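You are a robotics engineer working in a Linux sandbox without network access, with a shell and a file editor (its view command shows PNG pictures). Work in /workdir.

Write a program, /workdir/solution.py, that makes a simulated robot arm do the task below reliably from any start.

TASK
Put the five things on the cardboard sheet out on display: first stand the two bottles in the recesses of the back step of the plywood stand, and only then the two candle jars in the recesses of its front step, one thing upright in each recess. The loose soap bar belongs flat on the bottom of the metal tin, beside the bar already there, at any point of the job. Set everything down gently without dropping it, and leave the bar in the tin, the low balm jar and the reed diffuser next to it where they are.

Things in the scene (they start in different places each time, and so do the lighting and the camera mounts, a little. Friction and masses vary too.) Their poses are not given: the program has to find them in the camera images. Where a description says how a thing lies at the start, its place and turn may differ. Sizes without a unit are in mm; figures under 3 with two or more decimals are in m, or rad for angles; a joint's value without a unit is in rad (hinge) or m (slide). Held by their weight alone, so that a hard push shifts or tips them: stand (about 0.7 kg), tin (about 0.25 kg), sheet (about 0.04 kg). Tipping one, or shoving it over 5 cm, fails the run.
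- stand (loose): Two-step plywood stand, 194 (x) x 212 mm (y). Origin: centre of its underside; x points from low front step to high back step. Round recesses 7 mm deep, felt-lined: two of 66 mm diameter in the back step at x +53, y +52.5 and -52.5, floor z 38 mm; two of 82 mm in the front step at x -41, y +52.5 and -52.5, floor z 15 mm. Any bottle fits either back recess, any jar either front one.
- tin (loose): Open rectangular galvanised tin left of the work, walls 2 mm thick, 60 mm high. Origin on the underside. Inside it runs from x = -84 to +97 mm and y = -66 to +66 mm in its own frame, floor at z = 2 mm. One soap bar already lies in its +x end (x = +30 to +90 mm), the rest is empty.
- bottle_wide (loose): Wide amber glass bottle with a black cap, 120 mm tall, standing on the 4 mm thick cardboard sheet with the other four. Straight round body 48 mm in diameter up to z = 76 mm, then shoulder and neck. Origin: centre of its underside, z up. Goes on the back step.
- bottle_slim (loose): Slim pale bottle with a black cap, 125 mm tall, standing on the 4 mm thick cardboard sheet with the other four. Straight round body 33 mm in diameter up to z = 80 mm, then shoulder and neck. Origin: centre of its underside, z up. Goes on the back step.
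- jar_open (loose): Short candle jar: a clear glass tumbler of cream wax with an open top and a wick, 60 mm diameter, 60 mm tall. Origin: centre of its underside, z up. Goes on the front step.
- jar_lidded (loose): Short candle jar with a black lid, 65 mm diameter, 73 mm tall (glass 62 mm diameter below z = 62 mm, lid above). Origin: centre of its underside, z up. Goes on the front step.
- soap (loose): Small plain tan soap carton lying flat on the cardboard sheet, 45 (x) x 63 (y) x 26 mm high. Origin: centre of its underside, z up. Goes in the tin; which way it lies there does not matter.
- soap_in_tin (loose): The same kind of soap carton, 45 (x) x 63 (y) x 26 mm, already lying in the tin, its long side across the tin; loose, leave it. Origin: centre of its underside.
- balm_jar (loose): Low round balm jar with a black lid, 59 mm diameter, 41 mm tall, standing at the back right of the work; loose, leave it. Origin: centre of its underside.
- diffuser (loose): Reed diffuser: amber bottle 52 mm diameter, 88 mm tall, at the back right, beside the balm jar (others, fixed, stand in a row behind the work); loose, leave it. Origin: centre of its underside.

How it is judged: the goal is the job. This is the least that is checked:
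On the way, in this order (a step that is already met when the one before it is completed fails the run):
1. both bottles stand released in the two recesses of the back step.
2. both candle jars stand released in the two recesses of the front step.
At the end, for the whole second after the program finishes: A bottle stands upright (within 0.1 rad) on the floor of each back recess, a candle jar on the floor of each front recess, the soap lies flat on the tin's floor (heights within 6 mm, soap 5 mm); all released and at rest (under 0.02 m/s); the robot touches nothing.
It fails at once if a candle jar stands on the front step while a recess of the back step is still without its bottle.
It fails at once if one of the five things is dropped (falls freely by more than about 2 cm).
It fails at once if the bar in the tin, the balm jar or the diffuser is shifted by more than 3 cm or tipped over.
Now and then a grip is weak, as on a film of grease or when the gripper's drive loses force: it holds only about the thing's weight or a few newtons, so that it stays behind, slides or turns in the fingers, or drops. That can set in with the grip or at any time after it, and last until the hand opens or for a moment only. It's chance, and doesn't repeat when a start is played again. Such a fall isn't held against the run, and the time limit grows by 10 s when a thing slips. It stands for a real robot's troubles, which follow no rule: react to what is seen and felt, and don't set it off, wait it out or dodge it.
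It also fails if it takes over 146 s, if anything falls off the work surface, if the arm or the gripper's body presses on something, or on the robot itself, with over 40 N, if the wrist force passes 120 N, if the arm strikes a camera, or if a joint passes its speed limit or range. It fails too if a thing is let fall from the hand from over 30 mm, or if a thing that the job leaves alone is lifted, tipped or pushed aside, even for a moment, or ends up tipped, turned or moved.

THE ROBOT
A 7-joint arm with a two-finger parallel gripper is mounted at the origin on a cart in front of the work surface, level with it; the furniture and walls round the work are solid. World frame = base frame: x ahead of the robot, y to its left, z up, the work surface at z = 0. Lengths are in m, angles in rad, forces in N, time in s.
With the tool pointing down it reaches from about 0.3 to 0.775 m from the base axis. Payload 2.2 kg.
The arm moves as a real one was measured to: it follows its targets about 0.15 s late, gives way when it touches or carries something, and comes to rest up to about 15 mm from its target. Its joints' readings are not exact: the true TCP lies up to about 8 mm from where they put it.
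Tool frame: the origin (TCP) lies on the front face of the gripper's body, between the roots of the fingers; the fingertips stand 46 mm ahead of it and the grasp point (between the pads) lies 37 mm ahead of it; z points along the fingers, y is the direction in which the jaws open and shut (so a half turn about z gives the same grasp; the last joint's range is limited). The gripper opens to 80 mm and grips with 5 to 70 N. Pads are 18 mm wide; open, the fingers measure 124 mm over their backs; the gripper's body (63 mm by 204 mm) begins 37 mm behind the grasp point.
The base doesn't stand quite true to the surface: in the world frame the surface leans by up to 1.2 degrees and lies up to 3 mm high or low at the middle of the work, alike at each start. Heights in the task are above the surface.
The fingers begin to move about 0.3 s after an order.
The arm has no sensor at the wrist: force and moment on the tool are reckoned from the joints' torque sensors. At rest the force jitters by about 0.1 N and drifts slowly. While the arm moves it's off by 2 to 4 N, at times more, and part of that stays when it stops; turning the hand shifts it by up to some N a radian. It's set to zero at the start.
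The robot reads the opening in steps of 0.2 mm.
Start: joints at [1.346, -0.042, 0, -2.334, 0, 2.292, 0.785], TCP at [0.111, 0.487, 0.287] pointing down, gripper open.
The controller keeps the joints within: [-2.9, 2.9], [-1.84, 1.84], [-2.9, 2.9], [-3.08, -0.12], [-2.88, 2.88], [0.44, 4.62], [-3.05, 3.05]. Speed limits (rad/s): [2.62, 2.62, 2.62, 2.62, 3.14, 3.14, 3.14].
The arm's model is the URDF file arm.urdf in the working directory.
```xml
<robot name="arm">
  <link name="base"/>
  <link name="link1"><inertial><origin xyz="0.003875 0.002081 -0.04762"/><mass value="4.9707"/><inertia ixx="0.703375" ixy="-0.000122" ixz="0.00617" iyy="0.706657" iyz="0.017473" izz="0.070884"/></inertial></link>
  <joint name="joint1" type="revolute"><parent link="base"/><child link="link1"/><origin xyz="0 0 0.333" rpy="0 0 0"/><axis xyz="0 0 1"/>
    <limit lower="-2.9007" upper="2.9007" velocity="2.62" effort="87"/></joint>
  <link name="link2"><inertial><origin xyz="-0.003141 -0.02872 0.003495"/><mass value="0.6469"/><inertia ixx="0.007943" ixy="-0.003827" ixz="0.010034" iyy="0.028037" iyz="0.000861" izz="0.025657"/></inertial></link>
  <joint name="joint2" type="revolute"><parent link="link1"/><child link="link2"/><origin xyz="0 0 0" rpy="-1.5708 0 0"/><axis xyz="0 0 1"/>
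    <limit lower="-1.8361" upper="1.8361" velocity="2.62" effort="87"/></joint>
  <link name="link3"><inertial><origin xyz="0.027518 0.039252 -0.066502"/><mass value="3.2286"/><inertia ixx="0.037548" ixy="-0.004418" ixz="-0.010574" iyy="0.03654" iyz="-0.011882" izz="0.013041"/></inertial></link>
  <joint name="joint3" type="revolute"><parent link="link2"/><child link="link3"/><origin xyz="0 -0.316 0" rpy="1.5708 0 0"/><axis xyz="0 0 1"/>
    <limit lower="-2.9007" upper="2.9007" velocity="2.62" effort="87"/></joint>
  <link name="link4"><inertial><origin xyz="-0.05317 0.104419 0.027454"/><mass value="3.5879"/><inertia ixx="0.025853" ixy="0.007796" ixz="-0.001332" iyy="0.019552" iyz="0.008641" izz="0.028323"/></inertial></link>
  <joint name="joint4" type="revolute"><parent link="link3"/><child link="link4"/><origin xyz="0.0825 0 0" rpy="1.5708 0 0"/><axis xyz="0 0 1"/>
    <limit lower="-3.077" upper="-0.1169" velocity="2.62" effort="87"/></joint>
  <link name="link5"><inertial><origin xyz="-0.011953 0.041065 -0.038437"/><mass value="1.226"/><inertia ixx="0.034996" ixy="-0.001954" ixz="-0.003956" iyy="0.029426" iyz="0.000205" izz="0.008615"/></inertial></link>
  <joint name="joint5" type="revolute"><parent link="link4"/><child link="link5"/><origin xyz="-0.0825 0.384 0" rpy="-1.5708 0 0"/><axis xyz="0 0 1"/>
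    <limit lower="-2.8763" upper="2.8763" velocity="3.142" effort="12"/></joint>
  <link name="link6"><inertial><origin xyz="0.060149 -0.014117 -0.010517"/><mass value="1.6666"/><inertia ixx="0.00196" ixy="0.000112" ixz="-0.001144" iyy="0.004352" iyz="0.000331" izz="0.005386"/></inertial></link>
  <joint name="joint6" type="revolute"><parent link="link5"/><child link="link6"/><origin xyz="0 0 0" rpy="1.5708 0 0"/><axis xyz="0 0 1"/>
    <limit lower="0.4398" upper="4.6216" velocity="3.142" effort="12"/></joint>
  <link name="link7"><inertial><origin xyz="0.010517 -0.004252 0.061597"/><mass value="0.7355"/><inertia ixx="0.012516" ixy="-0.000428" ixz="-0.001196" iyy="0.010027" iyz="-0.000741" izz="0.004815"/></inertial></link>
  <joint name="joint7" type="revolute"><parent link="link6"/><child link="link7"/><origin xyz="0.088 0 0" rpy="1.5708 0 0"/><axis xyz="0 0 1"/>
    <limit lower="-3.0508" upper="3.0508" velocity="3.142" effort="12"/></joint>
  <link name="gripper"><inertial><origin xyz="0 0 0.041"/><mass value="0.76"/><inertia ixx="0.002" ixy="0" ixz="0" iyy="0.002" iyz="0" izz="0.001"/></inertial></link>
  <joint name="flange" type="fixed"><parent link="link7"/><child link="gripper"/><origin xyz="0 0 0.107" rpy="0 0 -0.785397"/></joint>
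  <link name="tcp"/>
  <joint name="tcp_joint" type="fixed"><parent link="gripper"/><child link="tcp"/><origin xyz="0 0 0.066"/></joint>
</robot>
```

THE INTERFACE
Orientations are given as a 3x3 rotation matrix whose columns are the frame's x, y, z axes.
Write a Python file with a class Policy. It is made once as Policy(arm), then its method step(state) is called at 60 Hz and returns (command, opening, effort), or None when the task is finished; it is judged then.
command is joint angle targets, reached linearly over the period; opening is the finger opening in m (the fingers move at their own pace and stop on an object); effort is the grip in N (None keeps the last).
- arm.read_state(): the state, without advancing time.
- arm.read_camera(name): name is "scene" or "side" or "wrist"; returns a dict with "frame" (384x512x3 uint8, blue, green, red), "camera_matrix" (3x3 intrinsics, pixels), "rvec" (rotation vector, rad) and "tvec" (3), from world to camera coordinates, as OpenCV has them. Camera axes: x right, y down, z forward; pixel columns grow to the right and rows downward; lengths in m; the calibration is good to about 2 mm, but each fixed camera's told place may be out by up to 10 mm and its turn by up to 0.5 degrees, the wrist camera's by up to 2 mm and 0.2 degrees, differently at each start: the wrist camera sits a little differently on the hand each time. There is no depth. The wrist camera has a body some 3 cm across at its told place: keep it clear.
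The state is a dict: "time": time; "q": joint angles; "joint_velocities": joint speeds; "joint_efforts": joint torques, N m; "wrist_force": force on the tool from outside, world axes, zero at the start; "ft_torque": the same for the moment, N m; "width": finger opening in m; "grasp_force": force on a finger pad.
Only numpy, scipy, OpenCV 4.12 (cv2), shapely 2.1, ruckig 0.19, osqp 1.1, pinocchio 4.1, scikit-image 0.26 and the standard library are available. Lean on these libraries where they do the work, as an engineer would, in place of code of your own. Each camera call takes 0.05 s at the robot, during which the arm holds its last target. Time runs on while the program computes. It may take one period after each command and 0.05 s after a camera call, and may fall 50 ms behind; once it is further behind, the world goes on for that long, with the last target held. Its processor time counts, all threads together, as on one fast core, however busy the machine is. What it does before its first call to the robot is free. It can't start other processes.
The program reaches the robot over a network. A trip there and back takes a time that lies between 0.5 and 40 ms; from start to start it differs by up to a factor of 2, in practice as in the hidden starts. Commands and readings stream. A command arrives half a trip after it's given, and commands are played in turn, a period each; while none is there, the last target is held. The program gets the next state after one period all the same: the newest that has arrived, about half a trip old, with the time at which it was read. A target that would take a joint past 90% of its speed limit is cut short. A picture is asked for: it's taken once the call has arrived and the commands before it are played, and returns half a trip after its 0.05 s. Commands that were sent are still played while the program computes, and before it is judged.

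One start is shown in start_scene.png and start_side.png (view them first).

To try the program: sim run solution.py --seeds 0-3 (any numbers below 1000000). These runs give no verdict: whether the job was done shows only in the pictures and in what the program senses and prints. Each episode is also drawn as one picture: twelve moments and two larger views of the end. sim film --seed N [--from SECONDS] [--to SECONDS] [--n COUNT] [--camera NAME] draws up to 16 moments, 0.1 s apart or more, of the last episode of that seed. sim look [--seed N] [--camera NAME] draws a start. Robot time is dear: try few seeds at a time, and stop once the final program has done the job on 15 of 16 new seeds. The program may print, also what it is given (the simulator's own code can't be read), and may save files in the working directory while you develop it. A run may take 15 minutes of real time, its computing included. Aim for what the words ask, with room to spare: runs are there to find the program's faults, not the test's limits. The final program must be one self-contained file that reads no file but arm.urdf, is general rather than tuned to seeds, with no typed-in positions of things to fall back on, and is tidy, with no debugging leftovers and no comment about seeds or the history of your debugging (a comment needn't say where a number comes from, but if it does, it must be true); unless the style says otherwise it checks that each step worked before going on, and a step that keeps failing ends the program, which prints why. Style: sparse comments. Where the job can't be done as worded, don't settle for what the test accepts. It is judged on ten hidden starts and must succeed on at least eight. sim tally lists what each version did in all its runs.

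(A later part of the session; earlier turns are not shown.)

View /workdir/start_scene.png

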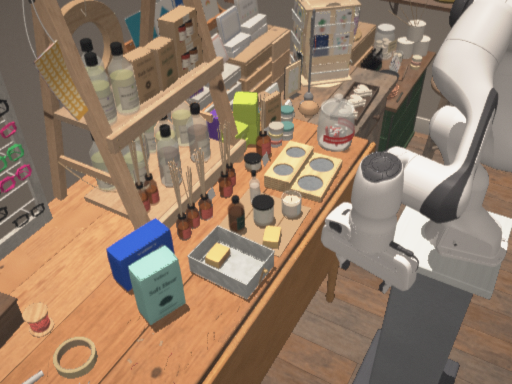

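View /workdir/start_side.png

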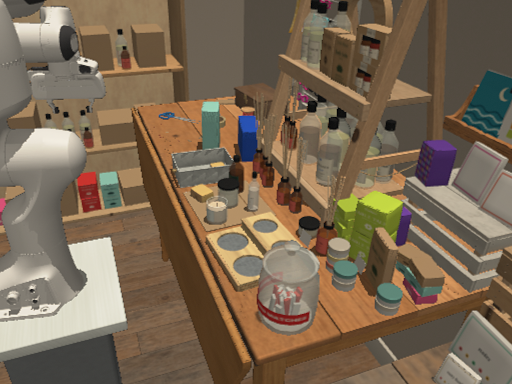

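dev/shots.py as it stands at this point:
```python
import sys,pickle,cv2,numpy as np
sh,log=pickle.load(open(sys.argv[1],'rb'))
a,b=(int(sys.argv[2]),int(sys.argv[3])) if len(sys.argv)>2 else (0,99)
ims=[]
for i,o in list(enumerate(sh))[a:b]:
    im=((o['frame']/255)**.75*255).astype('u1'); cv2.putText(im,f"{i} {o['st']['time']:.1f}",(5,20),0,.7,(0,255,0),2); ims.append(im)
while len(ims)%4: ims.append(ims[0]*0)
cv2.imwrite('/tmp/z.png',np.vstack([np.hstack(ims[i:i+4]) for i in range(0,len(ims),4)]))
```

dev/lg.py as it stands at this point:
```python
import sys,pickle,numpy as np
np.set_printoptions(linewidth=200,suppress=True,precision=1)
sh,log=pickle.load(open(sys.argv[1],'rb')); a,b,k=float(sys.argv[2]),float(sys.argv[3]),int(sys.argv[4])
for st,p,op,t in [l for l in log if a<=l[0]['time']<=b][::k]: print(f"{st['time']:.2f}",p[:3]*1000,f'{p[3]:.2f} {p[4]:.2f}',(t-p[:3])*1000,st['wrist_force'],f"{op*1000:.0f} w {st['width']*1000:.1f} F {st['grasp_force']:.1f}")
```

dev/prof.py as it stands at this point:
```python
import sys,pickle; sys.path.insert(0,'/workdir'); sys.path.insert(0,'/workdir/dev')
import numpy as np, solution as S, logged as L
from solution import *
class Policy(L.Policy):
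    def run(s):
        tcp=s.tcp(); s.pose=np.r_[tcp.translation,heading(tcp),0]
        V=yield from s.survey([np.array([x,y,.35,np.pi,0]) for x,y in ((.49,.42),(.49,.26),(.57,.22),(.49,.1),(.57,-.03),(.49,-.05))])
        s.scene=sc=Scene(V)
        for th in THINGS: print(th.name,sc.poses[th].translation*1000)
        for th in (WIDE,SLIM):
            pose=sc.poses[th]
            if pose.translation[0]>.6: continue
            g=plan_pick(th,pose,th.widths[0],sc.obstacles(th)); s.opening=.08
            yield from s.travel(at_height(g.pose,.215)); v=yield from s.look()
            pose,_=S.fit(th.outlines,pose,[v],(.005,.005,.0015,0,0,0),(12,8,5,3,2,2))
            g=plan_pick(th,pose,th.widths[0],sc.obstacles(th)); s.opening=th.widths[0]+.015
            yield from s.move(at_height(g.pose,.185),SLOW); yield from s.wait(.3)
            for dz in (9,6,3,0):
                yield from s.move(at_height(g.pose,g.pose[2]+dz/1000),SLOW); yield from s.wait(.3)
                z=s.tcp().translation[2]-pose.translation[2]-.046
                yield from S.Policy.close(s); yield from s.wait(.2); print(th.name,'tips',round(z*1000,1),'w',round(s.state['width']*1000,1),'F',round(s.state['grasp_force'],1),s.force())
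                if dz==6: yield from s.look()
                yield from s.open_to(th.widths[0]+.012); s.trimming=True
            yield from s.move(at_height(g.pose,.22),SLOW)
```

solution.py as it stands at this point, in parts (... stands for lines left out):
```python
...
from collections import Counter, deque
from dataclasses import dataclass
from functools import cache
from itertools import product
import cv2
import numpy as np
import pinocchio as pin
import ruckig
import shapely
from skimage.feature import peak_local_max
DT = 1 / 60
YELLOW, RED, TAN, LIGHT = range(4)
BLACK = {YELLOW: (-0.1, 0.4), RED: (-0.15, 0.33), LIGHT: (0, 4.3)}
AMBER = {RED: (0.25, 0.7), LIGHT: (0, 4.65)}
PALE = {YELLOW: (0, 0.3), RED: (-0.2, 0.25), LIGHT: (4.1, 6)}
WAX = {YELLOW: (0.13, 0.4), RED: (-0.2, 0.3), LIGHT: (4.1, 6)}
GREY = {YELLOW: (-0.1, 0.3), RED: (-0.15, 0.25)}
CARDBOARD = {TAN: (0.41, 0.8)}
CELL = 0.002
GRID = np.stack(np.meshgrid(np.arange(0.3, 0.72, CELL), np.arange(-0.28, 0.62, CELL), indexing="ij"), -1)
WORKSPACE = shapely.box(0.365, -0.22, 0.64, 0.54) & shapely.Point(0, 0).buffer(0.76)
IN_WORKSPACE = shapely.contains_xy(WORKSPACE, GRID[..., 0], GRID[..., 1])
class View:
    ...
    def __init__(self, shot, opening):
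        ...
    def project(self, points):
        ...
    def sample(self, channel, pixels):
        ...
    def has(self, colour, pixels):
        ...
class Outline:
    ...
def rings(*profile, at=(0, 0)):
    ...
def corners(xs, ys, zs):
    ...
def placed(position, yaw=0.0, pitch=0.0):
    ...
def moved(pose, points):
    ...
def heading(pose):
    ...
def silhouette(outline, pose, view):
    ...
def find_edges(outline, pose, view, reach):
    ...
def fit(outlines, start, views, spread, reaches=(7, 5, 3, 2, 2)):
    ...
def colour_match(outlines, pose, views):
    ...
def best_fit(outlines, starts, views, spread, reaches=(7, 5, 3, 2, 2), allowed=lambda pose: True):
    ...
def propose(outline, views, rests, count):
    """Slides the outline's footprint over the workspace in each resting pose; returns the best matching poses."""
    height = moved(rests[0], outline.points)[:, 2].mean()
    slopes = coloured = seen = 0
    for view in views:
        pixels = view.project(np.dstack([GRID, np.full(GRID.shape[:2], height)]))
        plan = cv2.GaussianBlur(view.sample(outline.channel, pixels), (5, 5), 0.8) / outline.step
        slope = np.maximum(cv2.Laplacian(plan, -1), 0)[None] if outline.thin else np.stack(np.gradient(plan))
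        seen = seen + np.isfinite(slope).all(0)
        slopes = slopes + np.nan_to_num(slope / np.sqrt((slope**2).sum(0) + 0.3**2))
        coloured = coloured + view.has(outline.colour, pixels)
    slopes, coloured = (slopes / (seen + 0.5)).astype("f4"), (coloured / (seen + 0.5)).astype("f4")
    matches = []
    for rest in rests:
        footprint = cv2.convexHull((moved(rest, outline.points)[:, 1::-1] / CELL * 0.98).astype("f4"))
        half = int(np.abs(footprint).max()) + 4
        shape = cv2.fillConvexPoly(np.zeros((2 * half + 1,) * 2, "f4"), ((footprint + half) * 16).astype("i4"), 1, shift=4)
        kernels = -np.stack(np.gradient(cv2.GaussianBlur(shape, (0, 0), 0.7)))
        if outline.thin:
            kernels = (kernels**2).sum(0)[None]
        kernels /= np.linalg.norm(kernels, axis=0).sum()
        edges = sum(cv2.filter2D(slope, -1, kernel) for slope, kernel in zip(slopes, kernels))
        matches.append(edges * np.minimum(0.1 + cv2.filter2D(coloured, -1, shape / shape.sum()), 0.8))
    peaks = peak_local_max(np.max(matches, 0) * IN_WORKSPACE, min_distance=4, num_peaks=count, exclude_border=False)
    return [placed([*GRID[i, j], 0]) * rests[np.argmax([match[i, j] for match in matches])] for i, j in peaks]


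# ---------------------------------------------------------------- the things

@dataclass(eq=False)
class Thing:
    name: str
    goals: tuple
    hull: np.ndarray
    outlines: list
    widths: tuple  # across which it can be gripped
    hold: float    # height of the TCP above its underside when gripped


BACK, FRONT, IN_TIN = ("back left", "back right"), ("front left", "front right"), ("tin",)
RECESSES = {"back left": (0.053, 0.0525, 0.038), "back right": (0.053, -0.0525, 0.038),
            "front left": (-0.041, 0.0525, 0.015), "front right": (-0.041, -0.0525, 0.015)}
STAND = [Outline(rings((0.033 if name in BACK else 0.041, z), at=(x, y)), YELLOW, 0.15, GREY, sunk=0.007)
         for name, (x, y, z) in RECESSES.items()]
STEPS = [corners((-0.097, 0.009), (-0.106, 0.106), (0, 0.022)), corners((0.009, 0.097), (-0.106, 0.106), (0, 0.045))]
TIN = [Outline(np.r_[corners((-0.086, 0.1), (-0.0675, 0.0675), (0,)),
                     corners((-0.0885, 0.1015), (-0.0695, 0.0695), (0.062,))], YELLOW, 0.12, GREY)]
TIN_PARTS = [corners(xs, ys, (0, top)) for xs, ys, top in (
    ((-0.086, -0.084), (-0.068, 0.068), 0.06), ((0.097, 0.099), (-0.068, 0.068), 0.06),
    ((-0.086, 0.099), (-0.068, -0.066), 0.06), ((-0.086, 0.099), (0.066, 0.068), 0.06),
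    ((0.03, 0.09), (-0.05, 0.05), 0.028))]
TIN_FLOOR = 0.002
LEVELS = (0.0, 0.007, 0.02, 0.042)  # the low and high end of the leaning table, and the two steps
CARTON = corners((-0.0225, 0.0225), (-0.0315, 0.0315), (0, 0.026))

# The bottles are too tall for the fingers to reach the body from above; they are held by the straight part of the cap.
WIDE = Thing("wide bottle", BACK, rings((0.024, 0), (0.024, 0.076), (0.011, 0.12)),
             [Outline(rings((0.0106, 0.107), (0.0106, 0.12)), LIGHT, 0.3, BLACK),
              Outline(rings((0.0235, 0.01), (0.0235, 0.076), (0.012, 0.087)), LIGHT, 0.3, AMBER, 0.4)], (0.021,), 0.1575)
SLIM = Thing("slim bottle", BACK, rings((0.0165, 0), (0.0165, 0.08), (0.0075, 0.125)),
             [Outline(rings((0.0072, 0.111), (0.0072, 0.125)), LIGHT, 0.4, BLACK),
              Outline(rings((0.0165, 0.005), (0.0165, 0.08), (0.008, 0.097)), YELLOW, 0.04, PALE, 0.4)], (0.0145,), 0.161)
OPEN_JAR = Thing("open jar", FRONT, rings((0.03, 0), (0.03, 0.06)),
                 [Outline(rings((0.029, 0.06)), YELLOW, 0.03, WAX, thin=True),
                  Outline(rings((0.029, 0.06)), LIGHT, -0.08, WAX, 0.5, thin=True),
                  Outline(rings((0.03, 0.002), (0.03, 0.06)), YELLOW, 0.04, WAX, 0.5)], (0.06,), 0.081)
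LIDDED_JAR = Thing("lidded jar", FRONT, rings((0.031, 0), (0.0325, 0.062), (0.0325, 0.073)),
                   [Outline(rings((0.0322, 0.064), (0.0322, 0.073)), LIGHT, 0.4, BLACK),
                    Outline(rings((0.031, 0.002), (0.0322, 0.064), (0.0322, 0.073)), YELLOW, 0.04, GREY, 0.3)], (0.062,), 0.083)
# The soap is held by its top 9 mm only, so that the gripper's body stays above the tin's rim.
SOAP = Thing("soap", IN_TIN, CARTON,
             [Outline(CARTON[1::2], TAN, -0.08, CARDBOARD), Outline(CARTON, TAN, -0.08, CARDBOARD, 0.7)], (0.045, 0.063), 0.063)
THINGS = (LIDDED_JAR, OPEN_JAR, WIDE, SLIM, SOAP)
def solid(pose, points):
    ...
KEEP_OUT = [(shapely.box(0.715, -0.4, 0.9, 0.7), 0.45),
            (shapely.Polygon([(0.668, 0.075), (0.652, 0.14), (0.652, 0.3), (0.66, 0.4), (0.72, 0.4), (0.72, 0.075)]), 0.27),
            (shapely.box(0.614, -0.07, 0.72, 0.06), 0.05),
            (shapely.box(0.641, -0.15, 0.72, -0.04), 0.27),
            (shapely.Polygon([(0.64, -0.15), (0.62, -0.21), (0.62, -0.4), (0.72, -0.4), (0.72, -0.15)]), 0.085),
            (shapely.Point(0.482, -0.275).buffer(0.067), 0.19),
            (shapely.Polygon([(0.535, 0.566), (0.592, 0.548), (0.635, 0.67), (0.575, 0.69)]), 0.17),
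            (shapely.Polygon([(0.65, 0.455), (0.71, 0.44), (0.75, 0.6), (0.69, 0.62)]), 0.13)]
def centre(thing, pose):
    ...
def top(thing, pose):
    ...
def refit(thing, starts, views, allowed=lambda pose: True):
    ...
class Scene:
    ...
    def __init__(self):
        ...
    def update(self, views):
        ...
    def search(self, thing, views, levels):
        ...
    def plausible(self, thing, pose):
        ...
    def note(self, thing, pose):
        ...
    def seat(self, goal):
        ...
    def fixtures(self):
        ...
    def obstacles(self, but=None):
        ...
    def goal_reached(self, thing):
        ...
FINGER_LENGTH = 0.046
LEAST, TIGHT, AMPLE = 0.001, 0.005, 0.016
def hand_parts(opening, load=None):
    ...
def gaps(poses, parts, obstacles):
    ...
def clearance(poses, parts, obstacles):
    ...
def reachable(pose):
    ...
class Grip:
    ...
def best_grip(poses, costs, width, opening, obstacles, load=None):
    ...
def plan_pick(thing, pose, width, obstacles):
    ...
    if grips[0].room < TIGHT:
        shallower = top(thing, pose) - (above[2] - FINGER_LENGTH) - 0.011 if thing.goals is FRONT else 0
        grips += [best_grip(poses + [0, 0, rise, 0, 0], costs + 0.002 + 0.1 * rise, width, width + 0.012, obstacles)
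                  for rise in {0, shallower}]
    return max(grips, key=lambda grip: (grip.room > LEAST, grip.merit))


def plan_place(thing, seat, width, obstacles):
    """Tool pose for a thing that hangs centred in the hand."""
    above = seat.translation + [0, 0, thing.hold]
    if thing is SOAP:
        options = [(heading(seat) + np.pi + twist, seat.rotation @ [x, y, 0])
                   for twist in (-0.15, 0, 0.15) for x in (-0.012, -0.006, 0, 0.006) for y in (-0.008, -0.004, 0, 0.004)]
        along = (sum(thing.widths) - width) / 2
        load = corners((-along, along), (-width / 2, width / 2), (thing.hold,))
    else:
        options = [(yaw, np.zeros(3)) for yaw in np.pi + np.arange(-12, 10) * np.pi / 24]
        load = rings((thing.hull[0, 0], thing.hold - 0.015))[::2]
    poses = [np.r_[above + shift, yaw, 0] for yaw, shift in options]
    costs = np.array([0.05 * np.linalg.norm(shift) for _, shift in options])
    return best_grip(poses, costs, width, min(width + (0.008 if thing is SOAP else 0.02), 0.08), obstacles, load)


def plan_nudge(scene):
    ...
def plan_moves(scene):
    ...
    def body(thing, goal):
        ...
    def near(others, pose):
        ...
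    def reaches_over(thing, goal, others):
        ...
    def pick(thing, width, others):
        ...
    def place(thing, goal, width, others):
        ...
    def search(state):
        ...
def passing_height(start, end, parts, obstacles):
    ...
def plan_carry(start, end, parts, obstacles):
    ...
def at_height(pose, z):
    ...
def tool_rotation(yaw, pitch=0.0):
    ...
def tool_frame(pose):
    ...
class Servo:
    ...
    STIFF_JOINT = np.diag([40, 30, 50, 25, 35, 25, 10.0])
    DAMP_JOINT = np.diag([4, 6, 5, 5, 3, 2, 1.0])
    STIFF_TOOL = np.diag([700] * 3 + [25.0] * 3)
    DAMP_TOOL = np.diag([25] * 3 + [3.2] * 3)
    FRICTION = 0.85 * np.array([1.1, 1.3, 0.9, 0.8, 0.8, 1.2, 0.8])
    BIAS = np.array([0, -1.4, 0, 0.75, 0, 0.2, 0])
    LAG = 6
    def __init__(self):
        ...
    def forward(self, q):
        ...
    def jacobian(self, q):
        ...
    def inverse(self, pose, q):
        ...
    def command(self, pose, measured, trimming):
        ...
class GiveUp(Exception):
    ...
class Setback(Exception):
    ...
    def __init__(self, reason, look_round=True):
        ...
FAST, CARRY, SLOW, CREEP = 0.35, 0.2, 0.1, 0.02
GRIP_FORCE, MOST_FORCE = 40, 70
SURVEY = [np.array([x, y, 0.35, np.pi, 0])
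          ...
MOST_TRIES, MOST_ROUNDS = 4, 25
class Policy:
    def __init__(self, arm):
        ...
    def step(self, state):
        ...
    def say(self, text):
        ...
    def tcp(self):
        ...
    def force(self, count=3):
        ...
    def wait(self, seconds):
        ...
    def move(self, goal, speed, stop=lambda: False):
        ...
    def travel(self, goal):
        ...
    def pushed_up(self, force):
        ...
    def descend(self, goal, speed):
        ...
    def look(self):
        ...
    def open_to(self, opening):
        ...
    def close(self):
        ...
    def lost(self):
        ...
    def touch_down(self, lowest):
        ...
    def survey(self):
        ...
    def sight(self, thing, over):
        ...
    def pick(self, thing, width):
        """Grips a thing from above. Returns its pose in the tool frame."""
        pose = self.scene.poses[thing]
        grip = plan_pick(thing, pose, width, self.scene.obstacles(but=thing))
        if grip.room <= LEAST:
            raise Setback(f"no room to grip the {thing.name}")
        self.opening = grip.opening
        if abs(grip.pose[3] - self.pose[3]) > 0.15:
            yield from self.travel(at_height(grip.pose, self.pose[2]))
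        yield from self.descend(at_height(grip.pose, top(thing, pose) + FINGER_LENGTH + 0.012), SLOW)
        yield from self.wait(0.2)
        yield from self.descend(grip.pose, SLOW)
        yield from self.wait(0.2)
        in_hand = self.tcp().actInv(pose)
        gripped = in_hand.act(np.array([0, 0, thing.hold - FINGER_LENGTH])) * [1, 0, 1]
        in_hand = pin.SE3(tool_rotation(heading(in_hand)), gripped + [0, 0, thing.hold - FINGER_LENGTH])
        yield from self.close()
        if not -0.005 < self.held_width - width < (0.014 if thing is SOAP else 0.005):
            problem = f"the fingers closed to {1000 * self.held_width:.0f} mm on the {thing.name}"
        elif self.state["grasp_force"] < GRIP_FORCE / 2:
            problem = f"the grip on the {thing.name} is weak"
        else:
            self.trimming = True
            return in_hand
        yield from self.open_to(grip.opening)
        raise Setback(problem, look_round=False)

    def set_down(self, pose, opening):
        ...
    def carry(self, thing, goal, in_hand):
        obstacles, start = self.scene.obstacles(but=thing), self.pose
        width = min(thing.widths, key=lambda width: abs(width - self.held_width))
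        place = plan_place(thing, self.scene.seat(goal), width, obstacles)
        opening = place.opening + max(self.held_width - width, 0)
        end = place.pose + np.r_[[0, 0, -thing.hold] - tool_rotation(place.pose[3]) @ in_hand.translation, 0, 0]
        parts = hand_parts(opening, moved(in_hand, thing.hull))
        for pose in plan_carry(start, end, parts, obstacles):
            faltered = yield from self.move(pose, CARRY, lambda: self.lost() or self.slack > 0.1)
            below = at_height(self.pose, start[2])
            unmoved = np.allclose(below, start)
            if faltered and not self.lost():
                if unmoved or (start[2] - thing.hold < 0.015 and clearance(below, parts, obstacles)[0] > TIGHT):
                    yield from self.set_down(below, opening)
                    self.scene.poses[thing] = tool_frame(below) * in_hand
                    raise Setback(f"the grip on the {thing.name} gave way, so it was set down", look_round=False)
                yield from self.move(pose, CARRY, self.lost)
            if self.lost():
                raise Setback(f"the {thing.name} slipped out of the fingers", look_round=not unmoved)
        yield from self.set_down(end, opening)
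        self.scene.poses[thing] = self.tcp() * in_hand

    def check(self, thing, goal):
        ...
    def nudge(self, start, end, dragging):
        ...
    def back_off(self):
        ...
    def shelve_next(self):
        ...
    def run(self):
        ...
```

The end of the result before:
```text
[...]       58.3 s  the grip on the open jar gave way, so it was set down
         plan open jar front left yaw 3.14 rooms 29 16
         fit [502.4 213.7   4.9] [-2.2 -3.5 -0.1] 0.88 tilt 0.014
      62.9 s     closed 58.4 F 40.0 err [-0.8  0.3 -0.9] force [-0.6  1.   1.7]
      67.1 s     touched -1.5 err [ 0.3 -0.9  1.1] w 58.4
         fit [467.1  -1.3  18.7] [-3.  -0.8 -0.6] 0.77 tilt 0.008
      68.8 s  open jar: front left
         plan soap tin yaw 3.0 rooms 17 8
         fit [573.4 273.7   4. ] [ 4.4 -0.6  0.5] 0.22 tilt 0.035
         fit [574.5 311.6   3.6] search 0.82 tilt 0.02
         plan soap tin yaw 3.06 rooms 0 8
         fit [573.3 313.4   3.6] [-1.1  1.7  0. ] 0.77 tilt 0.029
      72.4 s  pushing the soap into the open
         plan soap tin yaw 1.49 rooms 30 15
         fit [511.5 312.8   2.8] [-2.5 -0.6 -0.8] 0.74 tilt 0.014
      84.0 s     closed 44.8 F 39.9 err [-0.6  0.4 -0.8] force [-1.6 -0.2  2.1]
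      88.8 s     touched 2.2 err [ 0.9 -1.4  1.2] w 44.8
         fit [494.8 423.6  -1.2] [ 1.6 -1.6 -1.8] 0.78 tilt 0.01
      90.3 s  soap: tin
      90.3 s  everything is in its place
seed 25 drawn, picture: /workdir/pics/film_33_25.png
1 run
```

```bash
cd /workdir; python3 dev/shots.py data/r_17800_2758.pkl 9 21; python3 dev/lg.py data/r_17800_2758.pkl 31.9 36.6 5; sim film --seed 25 --from 72 --to 80 --n 12 --camera side
```

View /tmp/z.png

```text
31.90 [573.4 154.9 166.3] 3.14 0.00 [ 0.2 -0.4 -2.5] [-1.  -0.4  2.1] 0 w 13.5 F 39.8
31.98 [573.4 154.9 172.8] 3.14 0.00 [ 0.3 -0.3 -8.6] [-1.5 -0.3 -1.3] 0 w 13.5 F 39.7
32.07 [573.4 154.9 184.3] 3.14 0.00 [  0.9  -0.2 -16.8] [-0.7  0.4 -2.9] 0 w 13.5 F 39.7
32.15 [573.4 154.9 198.2] 3.14 0.00 [  1.2  -0.1 -21. ] [-1.6  1.1 -1.7] 0 w 13.7 F 22.4
32.23 [573.4 154.9 211.6] 3.14 0.00 [  0.9  -0.2 -20.4] [-1.2 -0.6 -2.1] 0 w 12.9 F 70.1
32.32 [573.4 154.9 221.6] 3.14 0.00 [  1.   -0.1 -15.1] [-1.8  0.3  0.1] 0 w 12.7 F 70.0
32.40 [573.4 154.9 226.2] 3.14 0.00 [ 1.3 -0.1 -7. ] [-1.   0.8  0.5] 0 w 12.7 F 70.0
32.48 [573.4 154.9 227.2] 3.14 0.00 [ 1.1 -0.1 -1. ] [-0.9  1.8 -0.2] 0 w 12.7 F 70.0
32.57 [573.3 154.7 227.2] 3.14 0.00 [ 1.  -0.1  0.5] [-1.2  0.6 -2. ] 0 w 12.7 F 70.0
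32.65 [572.7 152.9 227.2] 3.14 0.00 [1.5 1.8 0.5] [-0.7  0.4 -2.1] 0 w 12.7 F 70.0
32.73 [572.1 146.4 227.2] 3.14 0.00 [2.2 8.  0.6] [-1.   1.2 -1.9] 0 w 12.7 F 70.0
32.82 [571.4 134.2 227.2] 3.14 0.00 [ 2.6 16.3  0.3] [-0.5  2.6 -0.6] 0 w 12.7 F 70.0
32.90 [570.8 118.4 227.2] 3.14 0.00 [ 2.2 20.7 -0.6] [-0.8  2.6 -0.9] 0 w 12.7 F 70.0
32.98 [570.2 101.7 227.2] 3.14 0.00 [ 1.9 21.  -1.4] [-0.6  1.6 -1. ] 0 w 12.7 F 70.0
33.07 [569.6  85.1 227.2] 3.14 0.00 [ 1.5 20.3 -1.7] [-2.2  0.7 -1.5] 0 w 12.7 F 70.0
33.15 [569.   68.4 227.2] 3.14 0.00 [ 1.1 20.4 -1.4] [-1.2  1.6 -1.2] 0 w 12.7 F 70.0
33.23 [568.3  51.7 227.2] 3.14 0.00 [ 0.7 21.  -1.1] [-1.6  2.5 -0.2] 0 w 12.7 F 70.0
33.32 [567.7  35.1 227.2] 3.14 0.00 [ 0.5 21.4 -0.8] [-1.7  1.1 -1. ] 0 w 12.7 F 70.0
33.40 [567.1  18.9 227.2] 3.14 0.00 [ 0.4 21.  -0.8] [-1.3  1.3 -1.2] 0 w 12.7 F 70.0
33.48 [566.5   5.5 227.2] 3.14 0.00 [ 0.3 17.7 -0.8] [-0.7  1.1 -0. ] 0 w 12.7 F 70.0
33.57 [565.9  -2.3 227.2] 3.14 0.00 [ 0.3 10.6 -0.9] [-0.8  0.7 -1.3] 0 w 12.7 F 70.0
33.65 [565.3  -5.  227.2] 3.14 0.00 [ 0.2  3.1 -1. ] [-2.   0.3 -1.9] 0 w 12.7 F 70.0
33.73 [565.   -5.3 227.2] 3.14 0.00 [-0.2 -0.9 -1. ] [-1.7  0.9 -2. ] 0 w 12.7 F 70.0
33.82 [565.   -5.3 226.7] 3.14 0.00 [-0.7 -1.4 -0.5] [-1.9  1.3 -2.2] 0 w 12.7 F 70.0
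33.90 [565.   -5.3 223.6] 3.14 0.00 [-0.8 -1.3  2.7] [-1.7  1.2 -1.6] 0 w 12.7 F 70.0
33.98 [565.   -5.3 218.6] 3.14 0.00 [-1.4 -1.3  6.6] [-2.4  1.7 -0.6] 0 w 12.7 F 70.0
34.07 [565.   -5.3 214.4] 3.14 0.00 [-1.9 -1.2  7. ] [-1.3  2.2  0.3] 0 w 12.7 F 70.0
34.15 [565.   -5.3 213.2] 3.14 0.00 [-1.7 -1.   3.2] [-1.9  0.5 -0.1] 0 w 12.7 F 70.0
34.23 [565.   -5.3 213.2] 3.14 0.00 [-1.3 -0.7  0. ] [-1.5 -0.4 -0.3] 0 w 12.7 F 70.0
34.32 [565.   -5.3 213.2] 3.14 0.00 [-1.2  0.1 -1. ] [-1.9 -0.5 -0.2] 0 w 12.7 F 70.0
34.40 [565.   -5.3 213.2] 3.14 0.00 [-1.2  1.1 -1.2] [-1.4 -0.1 -1. ] 0 w 12.7 F 70.0
34.48 [565.   -5.3 213.1] 3.14 0.00 [-1.2  1.9 -1.1] [-0.8  0.2 -1. ] 0 w 12.7 F 70.0
34.57 [565.   -5.3 211.8] 3.14 0.00 [-1.2  2.   0.2] [-1.  -0.1 -0.8] 0 w 12.7 F 70.0
34.65 [565.   -5.3 210.1] 3.14 0.00 [-1.2  1.9  1.4] [-0.5  0.3 -0.3] 0 w 12.7 F 70.0
34.73 [565.   -5.3 208.5] 3.14 0.00 [-1.   1.9  1.9] [-1.1  1.2 -0.6] 0 w 12.7 F 70.0
34.82 [565.   -5.3 206.8] 3.14 0.00 [-0.8  2.   2.1] [-0.7  0.4 -0. ] 0 w 12.7 F 70.0
34.90 [565.   -5.3 205.1] 3.14 0.00 [-0.6  1.9  2.1] [-2.  -0.2  0. ] 0 w 12.7 F 70.0
34.98 [565.   -5.3 203.5] 3.14 0.00 [-0.5  2.   2. ] [-1.8 -0.  -0.2] 0 w 12.7 F 70.0
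35.07 [565.   -5.3 201.8] 3.14 0.00 [-0.3  2.   2. ] [-2.   0.5  6.1] 0 w 12.7 F 70.0
35.15 [565.   -5.3 200.9] 3.14 0.00 [0.2 2.  3. ] [-1.9 -0.1  2.3] 0 w 12.7 F 70.0
35.23 [565.   -5.3 200.9] 3.14 0.00 [0.3 2.  3. ] [-1.9 -0.2  2. ] 0 w 12.7 F 70.0
35.32 [565.   -5.3 200.9] 3.14 0.00 [0.3 1.9 3. ] [-1.9 -0.2  2.5] 0 w 12.7 F 70.0
35.40 [565.   -5.3 201.1] 3.14 0.00 [0.3 1.9 2.7] [-1.8 -0.2  2.6] 0 w 12.7 F 70.0
35.48 [565.   -5.3 202.4] 3.14 0.00 [0.3 1.9 1.4] [-2.  -0.1  2.8] 0 w 12.7 F 70.0
35.57 [565.   -5.3 202.8] 3.14 0.00 [0.3 1.9 1. ] [-2.  -0.2  2.8] 0 w 12.7 F 70.0
35.65 [565.   -5.3 202.8] 3.14 0.00 [0.3 2.  1. ] [-2.  -0.1  2.9] 34 w 12.7 F 70.0
35.73 [565.   -5.3 202.8] 3.14 0.00 [0.3 1.9 1. ] [-2.2 -0.2  2.1] 34 w 12.7 F 70.0
35.82 [565.   -5.3 202.8] 3.14 0.00 [0.3 2.  1. ] [-2.1 -0.2  2. ] 34 w 12.7 F 70.0
35.90 [565.   -5.3 202.8] 3.14 0.00 [0.3 2.  1. ] [-2.1 -0.1  2.1] 34 w 12.7 F 70.0
35.98 [565.   -5.3 202.8] 3.14 0.00 [0.4 2.  1.2] [-2.3  0.   0.1] 34 w 17.4 F 0.0
36.07 [565.   -5.3 202.8] 3.14 0.00 [0.4 1.9 1.2] [-2.3  0.   0.2] 34 w 25.1 F 0.0
36.15 [565.   -5.3 202.8] 3.14 0.00 [0.4 2.  1.2] [-2.4  0.1  0.3] 34 w 32.3 F 0.0
36.23 [565.   -5.3 203.3] 3.14 0.00 [0.4 1.9 0.7] [-2.2  0.1  0.4] 34 w 34.1 F 0.0
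36.32 [565.   -5.3 206.7] 3.14 0.00 [ 0.4  1.9 -2.7] [-2.1  0.   0.6] 34 w 34.4 F 0.0
36.40 [565.   -5.3 215.6] 3.14 0.00 [  0.6   1.7 -10.3] [-2.4  0.7 -0.3] 34 w 34.6 F 0.0
36.48 [565.   -5.3 229.6] 3.14 0.00 [  0.8   1.1 -18.2] [-1.9  0.6 -2.2] 34 w 34.6 F 0.0
36.57 [565.   -5.3 245.9] 3.14 0.00 [  1.2   0.5 -22. ] [-1.   1.2 -0.5] 34 w 34.6 F 0.0
picture: /workdir/pics/part_3_25.png
```

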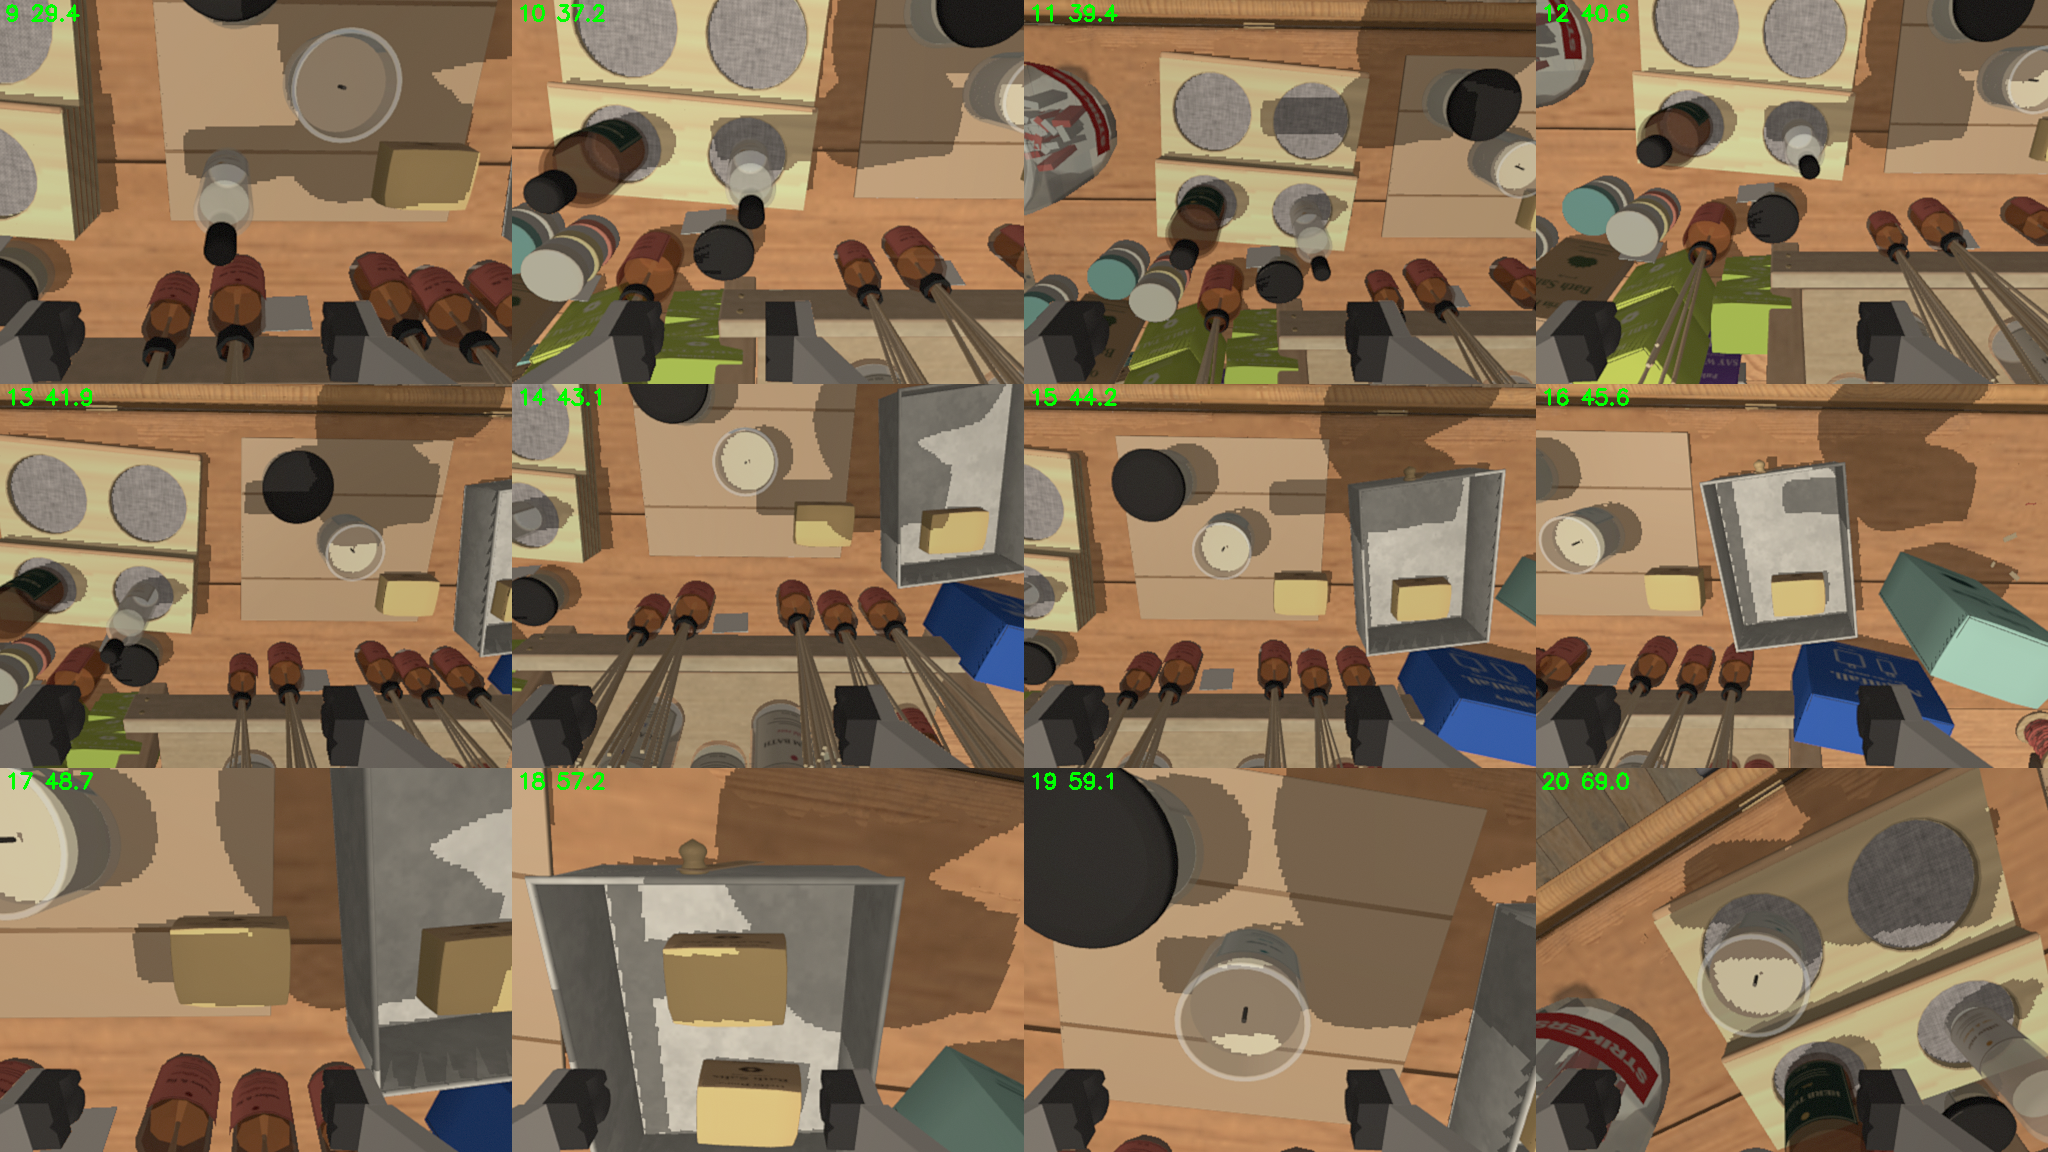

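```bash
cd /workdir; python3 - <<'E'
s=open('solution.py').read()
def rep(a,b):
    global s
    assert s.count(a)==1,(a,s.count(a)); s=s.replace(a,b)
def cut(a,b,new):
    global s
    i=s.index(a); j=s.index(b,i) if b else len(s); s=s[:i]+new+s[j:]
rep("self.slack > 0.1","self.slack > 0.03")
cut("        in_hand = self.tcp().actInv(pose)","        yield from self.close()","        in_hand = held_pose(thing, self.tcp().actInv(pose))\n")
rep("def plan_place(",'''def held_pose(thing, before):
    """A thing's pose in the tool frame once the jaws have centred it; they square it up in their own direction only."""
    stem = np.array([0, 0, thing.hold - FINGER_LENGTH])
    tilt = lean(before) if abs(lean(before)) > 0.07 else 0.0
    rotation = tool_rotation(0, tilt).T @ pin.rpy.rpyToMatrix(0, 0, -heading(before))
    return pin.SE3(rotation, before.act(stem) * [1, 0, 1] - rotation @ stem)


def lean(in_hand):
    """The pitch of the hand that stands a held thing upright."""
    return np.arctan2(-in_hand.rotation[0, 2], -in_hand.rotation[2, 2])


def plan_place(''')
rep("        end = place.pose + np.r_[[0, 0, -thing.hold] - tool_rotation(place.pose[3]) @ in_hand.translation, 0, 0]\n",
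"""        turn = place.pose[3], lean(in_hand)
        end = np.r_[place.pose[:3] - [0, 0, thing.hold] - tool_rotation(*turn) @ in_hand.translation, turn]
""")
open('solution.py','w').write(s)
E
python3 -c "
from solution import *
T=tool_frame(np.array([.5,0,.16,2.8,0]))
for p in (placed([.5,0,0],.3),placed([.5,0,0],2.8,.2),placed([.5,0,0],2.8,-.2),placed([.5,0,0],1.,.2)):
  b=T.actInv(p); h=held_pose(WIDE,b); print((T*h).translation.round(3),round(heading(T*h),2),round(lean(b),3),(tool_rotation(3,lean(h))@h.rotation)[:,2].round(3))
"
cat > dev/drop.py <<'E'
import sys; sys.path.insert(0,'/workdir'); sys.path.insert(0,'/workdir/dev')
import numpy as np, solution as S, logged as L
rng=np.random.default_rng()
class Policy(L.Policy):
    todo={'wide bottle':1,'slim bottle':1,'open jar':1,'lidded jar':1,'soap':1}; drop=None; left=2
    def carry(s,thing,goal,ih):
        if s.left and s.todo.get(thing.name) and rng.random()<(.7 if 'bottle' in thing.name else .6):
            s.todo[thing.name]=0; s.left-=1; s.drop=s.state['time']+rng.uniform(.3,2.); s.w=s.held_width; s.said=0
        try: yield from super().carry(thing,goal,ih)
        finally: s.drop=None
    def step(s,st):
        r=super().step(st)
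        if r and s.drop and s.drop<st['time']<s.drop+.25 and s.opening==0:
            if not s.said: s.said=1; print('   DROP',round(st['time'],1),s.pose[:3]*1000)
            return r[0],s.w+.006,r[2]
        return r
E
sim run dev/drop.py --seeds 30-33 > /tmp/o1.txt; grep -v "closed\|touched" /tmp/o1.txt | cut -c1-250
```

```text
[0.5 0.  0. ] 0.3 -0.0 [0. 0. 1.]
[ 0.5  0.  -0. ] 2.8 -0.2 [-0.  0.  1.]
[ 0.5  0.  -0. ] 2.8 0.2 [ 0. -0.  1.]
[ 0.505 -0.002 -0.002] 1.0 0.046 [0. 0. 1.]
seed 30: ran (81.93 s, 4.19 s of it while the program computed)
  peaks (forces smoothed over 0.04 s; joint_speed as a share of its limit): {'wrist_N': 6.16, 'joint_speed': 0.6}
  printed:
    data/r_18112_2877.pkl
         stand [496.4 -32.3   2.7] tin [492.9 440.6  -5.8] 0.11 {'lidd': [442.0, 161.0, -1.0], 'open': [440.0, 289.0, 1.0], 'wide': [562.0, 153.0, 1.0], 'slim': [498.0, 230.0, 1.0], 'soap': [561.0, 289.0, 3.0]} []
         plan slim bottle back right yaw 3.14 rooms 46 24
         fit [496.7 231.    1.4] [-1.6  0.8  0.4] 0.93 tilt 0.041
       DROP 15.9 [497.  235.7 238.7]
         16.22 F 19.6 w 13.7
      17.7 s  the grip on the slim bottle gave way, so it was set down
         plan slim bottle back right yaw 3.14 rooms 42 24
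         fit [500.5 225.5   2. ] [ 2.7 -4.4  0.1] 0.93 tilt 0.036
         fit [550.3 -84.3  40.3] [-0.3 -1.3 -0.3] 0.78 tilt 0.025
      29.4 s  slim bottle: back right
         plan wide bottle back left yaw 3.14 rooms 38 24
         fit [560.5 154.7   1.5] [-1.5  1.7  0.8] 0.89 tilt 0.032
         34.83 F 17.5 w 20.2
         34.87 F 70.3 w 19.6
       DROP 35.4 [559.8 158.2 185.8]
         35.73 F 6.6 w 20.0
         36.07 F 45.4 w 19.4
      37.6 s  the grip on the wide bottle gave way, so it was set down
         plan wide bottle back left yaw 3.14 rooms 39 24
         fit [560.7 162.5   1.9] [ 0.9  4.3 -0.1] 0.3 tilt 0.007
         fit [560.5 162.7   2.3] search 0.9 tilt 0.027
         fit [548.9  19.8  37.9] [-0.4 -2.5 -0.1] 0.9 tilt 0.029
      47.2 s  wide bottle: back left
         plan soap tin yaw 2.94 rooms 28 8
         fit [562.5 289.    2.5] [ 1.3  0.4 -0.1] 0.36 tilt 0.026
         fit [565.7 307.2   2.2] search 0.82 tilt 0.013
         plan soap tin yaw 2.96 rooms 10 8
         fit [565.7 307.4   2. ] [-0.   0.2 -0.2] 0.83 tilt 0.021
         55.65 F 22.5 w 62.8
         55.77 F 70.0 w 62.3
         fit [464.2 436.1  -3.5] [ 0.7 -0.5 -6.2] 0.89 tilt 0.02
      59.0 s  soap: tin
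         plan open jar front right yaw 2.23 rooms 36 20
         fit [438.5 288.9   2. ] [-1.1  0.1  1.1] 0.83 tilt 0.006
         fit [454.2 -86.   18.6] [-2.6  0.1 -0.3] 0.74 tilt 0.01
      70.7 s  open jar: front right
         plan lidded jar front left yaw 3.14 rooms 36 16
         fit [442.8 162.3   1.5] [0.5 1.1 2.3] 0.93 tilt 0.028
         fit [453.5  20.8  15.4] [-3.2  0.6  0.3] 0.89 tilt 0.004
      80.5 s  lidded jar: front left
      80.5 s  everything is in its place
seed 31: ran (107.13 s, 5.93 s of it while the program computed)
  peaks (forces smoothed over 0.04 s; joint_speed as a share of its limit): {'wrist_N': 18.07, 'joint_speed': 0.6}
  printed:
    data/r_18112_2876.pkl
         stand [512.3 233.1  -0.2] tin [521.7 442.9  -3.2] 0.05 {'lidd': [569.0, 3.0, 6.0], 'open': [456.0, 18.0, 5.0], 'wide': [564.0, -126.0, 7.0], 'slim': [516.0, -56.0, 6.0], 'soap': [440.0, -127.0, 7.0]} []
         plan wide bottle back left yaw 3.4 rooms 22 24
         fit [ 563.9 -125.5    7.1] [-0.2  0.2  0.3] 0.91 tilt 0.04
         fit [566.3 284.   37.1] [-1.1 -1.7 -0.5] 0.91 tilt 0.03
      23.7 s  wide bottle: back left
         plan slim bottle back right yaw 3.14 rooms 53 24
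         fit [516.3 -56.3   5.7] [0.3 0.1 0.1] 0.92 tilt 0.037
         fit [564.9 179.6  37.2] [-0.  -0.6 -0.3] 0.79 tilt 0.014
      34.9 s  slim bottle: back right
         plan soap tin yaw 1.64 rooms 35 15
         fit [ 439.  -128.1    6.8] [-0.8 -0.8  0.2] 0.43 tilt 0.026
         fit [ 440.8 -147.5    6.7] search 0.77 tilt 0.004
         plan soap tin yaw 1.66 rooms 15 15
         fit [ 440.9 -148.     6.5] [ 0.1 -0.5 -0.2] 0.78 tilt 0.008
         fit [493.  443.1  -1.7] [ 1.7  1.8 -1.2] 0.77 tilt 0.005
      51.1 s  soap: tin
         plan open jar front left yaw 3.14 rooms 48 17
         fit [457.3  17.8   5.8] [ 1.3 -0.1  1. ] 0.87 tilt 0.014
       DROP 56.9 [457.2  24.5 118.9]
         57.27 F 9.5 w 58.7
      58.1 s  the open jar slipped out of the fingers
         stand [512.2 234.   -0.8] tin [521.7 443.   -3.5] 0.05 {'lidd': [569.0, 3.0, 6.0], 'wide': [566.0, 284.0, 37.0], 'slim': [565.0, 180.0, 37.0], 'soap': [493.0, 443.0, -2.0], 'open': [462.0, 93.0, -1.0]} ['back left', 'back right', 'tin']
         plan open jar front left yaw 3.14 rooms 38 17
         fit [462.5  93.6   0.8] [0.2 0.2 1.9] 0.82 tilt 0.013
         72.46 F 16.8 w 58.8
         72.67 F 70.0 w 58.2
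      75.0 s  the grip on the open jar gave way, so it was set down
         plan open jar front left yaw 3.14 rooms 42 17
         fit [459.7  95.2   1.4] [-2.   1.5 -0.3] 0.84 tilt 0.009
         fit [472.3 288.1  14.1] [-0.8  0.8 -1.1] 0.82 tilt 0.0
      84.5 s  open jar: front left
         plan lidded jar front right yaw 3.14 rooms 32 19
         fit [568.8   4.3   6.2] [-0.7  1.3  0.6] 0.96 tilt 0.032
       DROP 91.9 [440.   93.8 120.4]
         92.27 F 7.6 w 60.8
         92.58 F 40.0 w 61.8
      93.5 s  the hand struck something
         stand [512.1 234.   -0.8] tin [521.7 443.   -3.5] 0.05 {'wide': [566.0, 284.0, 37.0], 'slim': [565.0, 180.0, 37.0], 'soap': [493.0, 443.0, -2.0], 'open': [472.0, 288.0, 14.0], 'lidd': [461.0, 177.0, 15.0]} ['back left', 'back right', 'tin', 
     104.9 s  everything is in its place
seed 32: ran (31.07 s, 3.57 s of it while the program computed)
  peaks (forces smoothed over 0.04 s; joint_speed as a share of its limit): {'wrist_N': 2.69, 'joint_speed': 0.6}
  printed:
    data/r_18112_2882.pkl
         stand [502.5 206.2  -0.2] tin [507.4 417.9  -3.4] 0.02 {'lidd': [431.0, -126.0, 8.0], 'open': [431.0, 8.0, 4.0], 'wide': [558.0, 15.0, 6.0], 'slim': [563.0, -126.0, 9.0], 'soap': [501.0, -58.0, 6.0]} []
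         plan slim bottle back left yaw 3.4 rooms 24 24
         fit [ 562.5 -123.8    8.7] [-0.1  2.3 -0.1] 0.92 tilt 0.039
       DROP 16.1 [493.4 -13.  241.9]
         16.46 F 19.3 w 13.4
      17.8 s  the grip on the slim bottle gave way, so it was set down
         plan slim bottle back left yaw 3.14 rooms 85 24
         fit [440.4  66.5   9.3] [ 1.8 -2.   0. ] 0.0 tilt 0.004
         fit [434.7 187.8   9.2] search 0.16 tilt 0.003
      20.1 s  the slim bottle is not where it was seen
         stand [502.4 206.1   0.2] tin [507.4 418.   -3.8] 0.02 {'lidd': [431.0, -127.0, 8.0], 'open': [430.0, 9.0, 4.0], 'wide': [558.0, 14.0, 5.0], 'soap': [501.0, -58.0, 6.0]} []
      29.1 s  giving up: cannot find the slim bottle standing within reach
seed 33: ran (27.22 s, 3.39 s of it while the program computed)
  peaks (forces smoothed over 0.04 s; joint_speed as a share of its limit): {'wrist_N': 2.22, 'joint_speed': 0.6}
  printed:
    data/r_18113_2881.pkl
         stand [513.6 201.6  -1.5] tin [512.8 444.5  -4. ] -0.13 {'lidd': [498.0, -57.0, 5.0], 'open': [432.0, -119.0, 6.0], 'wide': [556.0, 12.0, 5.0], 'slim': [554.0, -116.0, 7.0], 'soap': [442.0, 18.0, 2.0]} []
         plan slim bottle back left yaw 3.4 rooms 23 24
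         fit [ 555.2 -114.3    7.5] [0.7 1.7 0.1] 0.92 tilt 0.041
       DROP 15.6 [ 554.9 -109.1  255.6]
         15.93 F 19.6 w 13.5
      16.4 s  the slim bottle slipped out of the fingers
         stand [513.6 201.6  -1.5] tin [512.9 444.6  -4.3] -0.13 {'lidd': [498.0, -57.0, 4.0], 'open': [432.0, -119.0, 6.0], 'wide': [556.0, 11.0, 4.0], 'soap': [441.0, 21.0, 1.0]} []
      25.0 s  giving up: cannot find the slim bottle standing within reach
seed 30 drawn, picture: /workdir/pics/film_38_30.png
seed 31 drawn, picture: /workdir/pics/film_38_31.png
seed 32 drawn, picture: /workdir/pics/film_38_32.png
seed 33 drawn, picture: /workdir/pics/film_38_33.png
4 run
```

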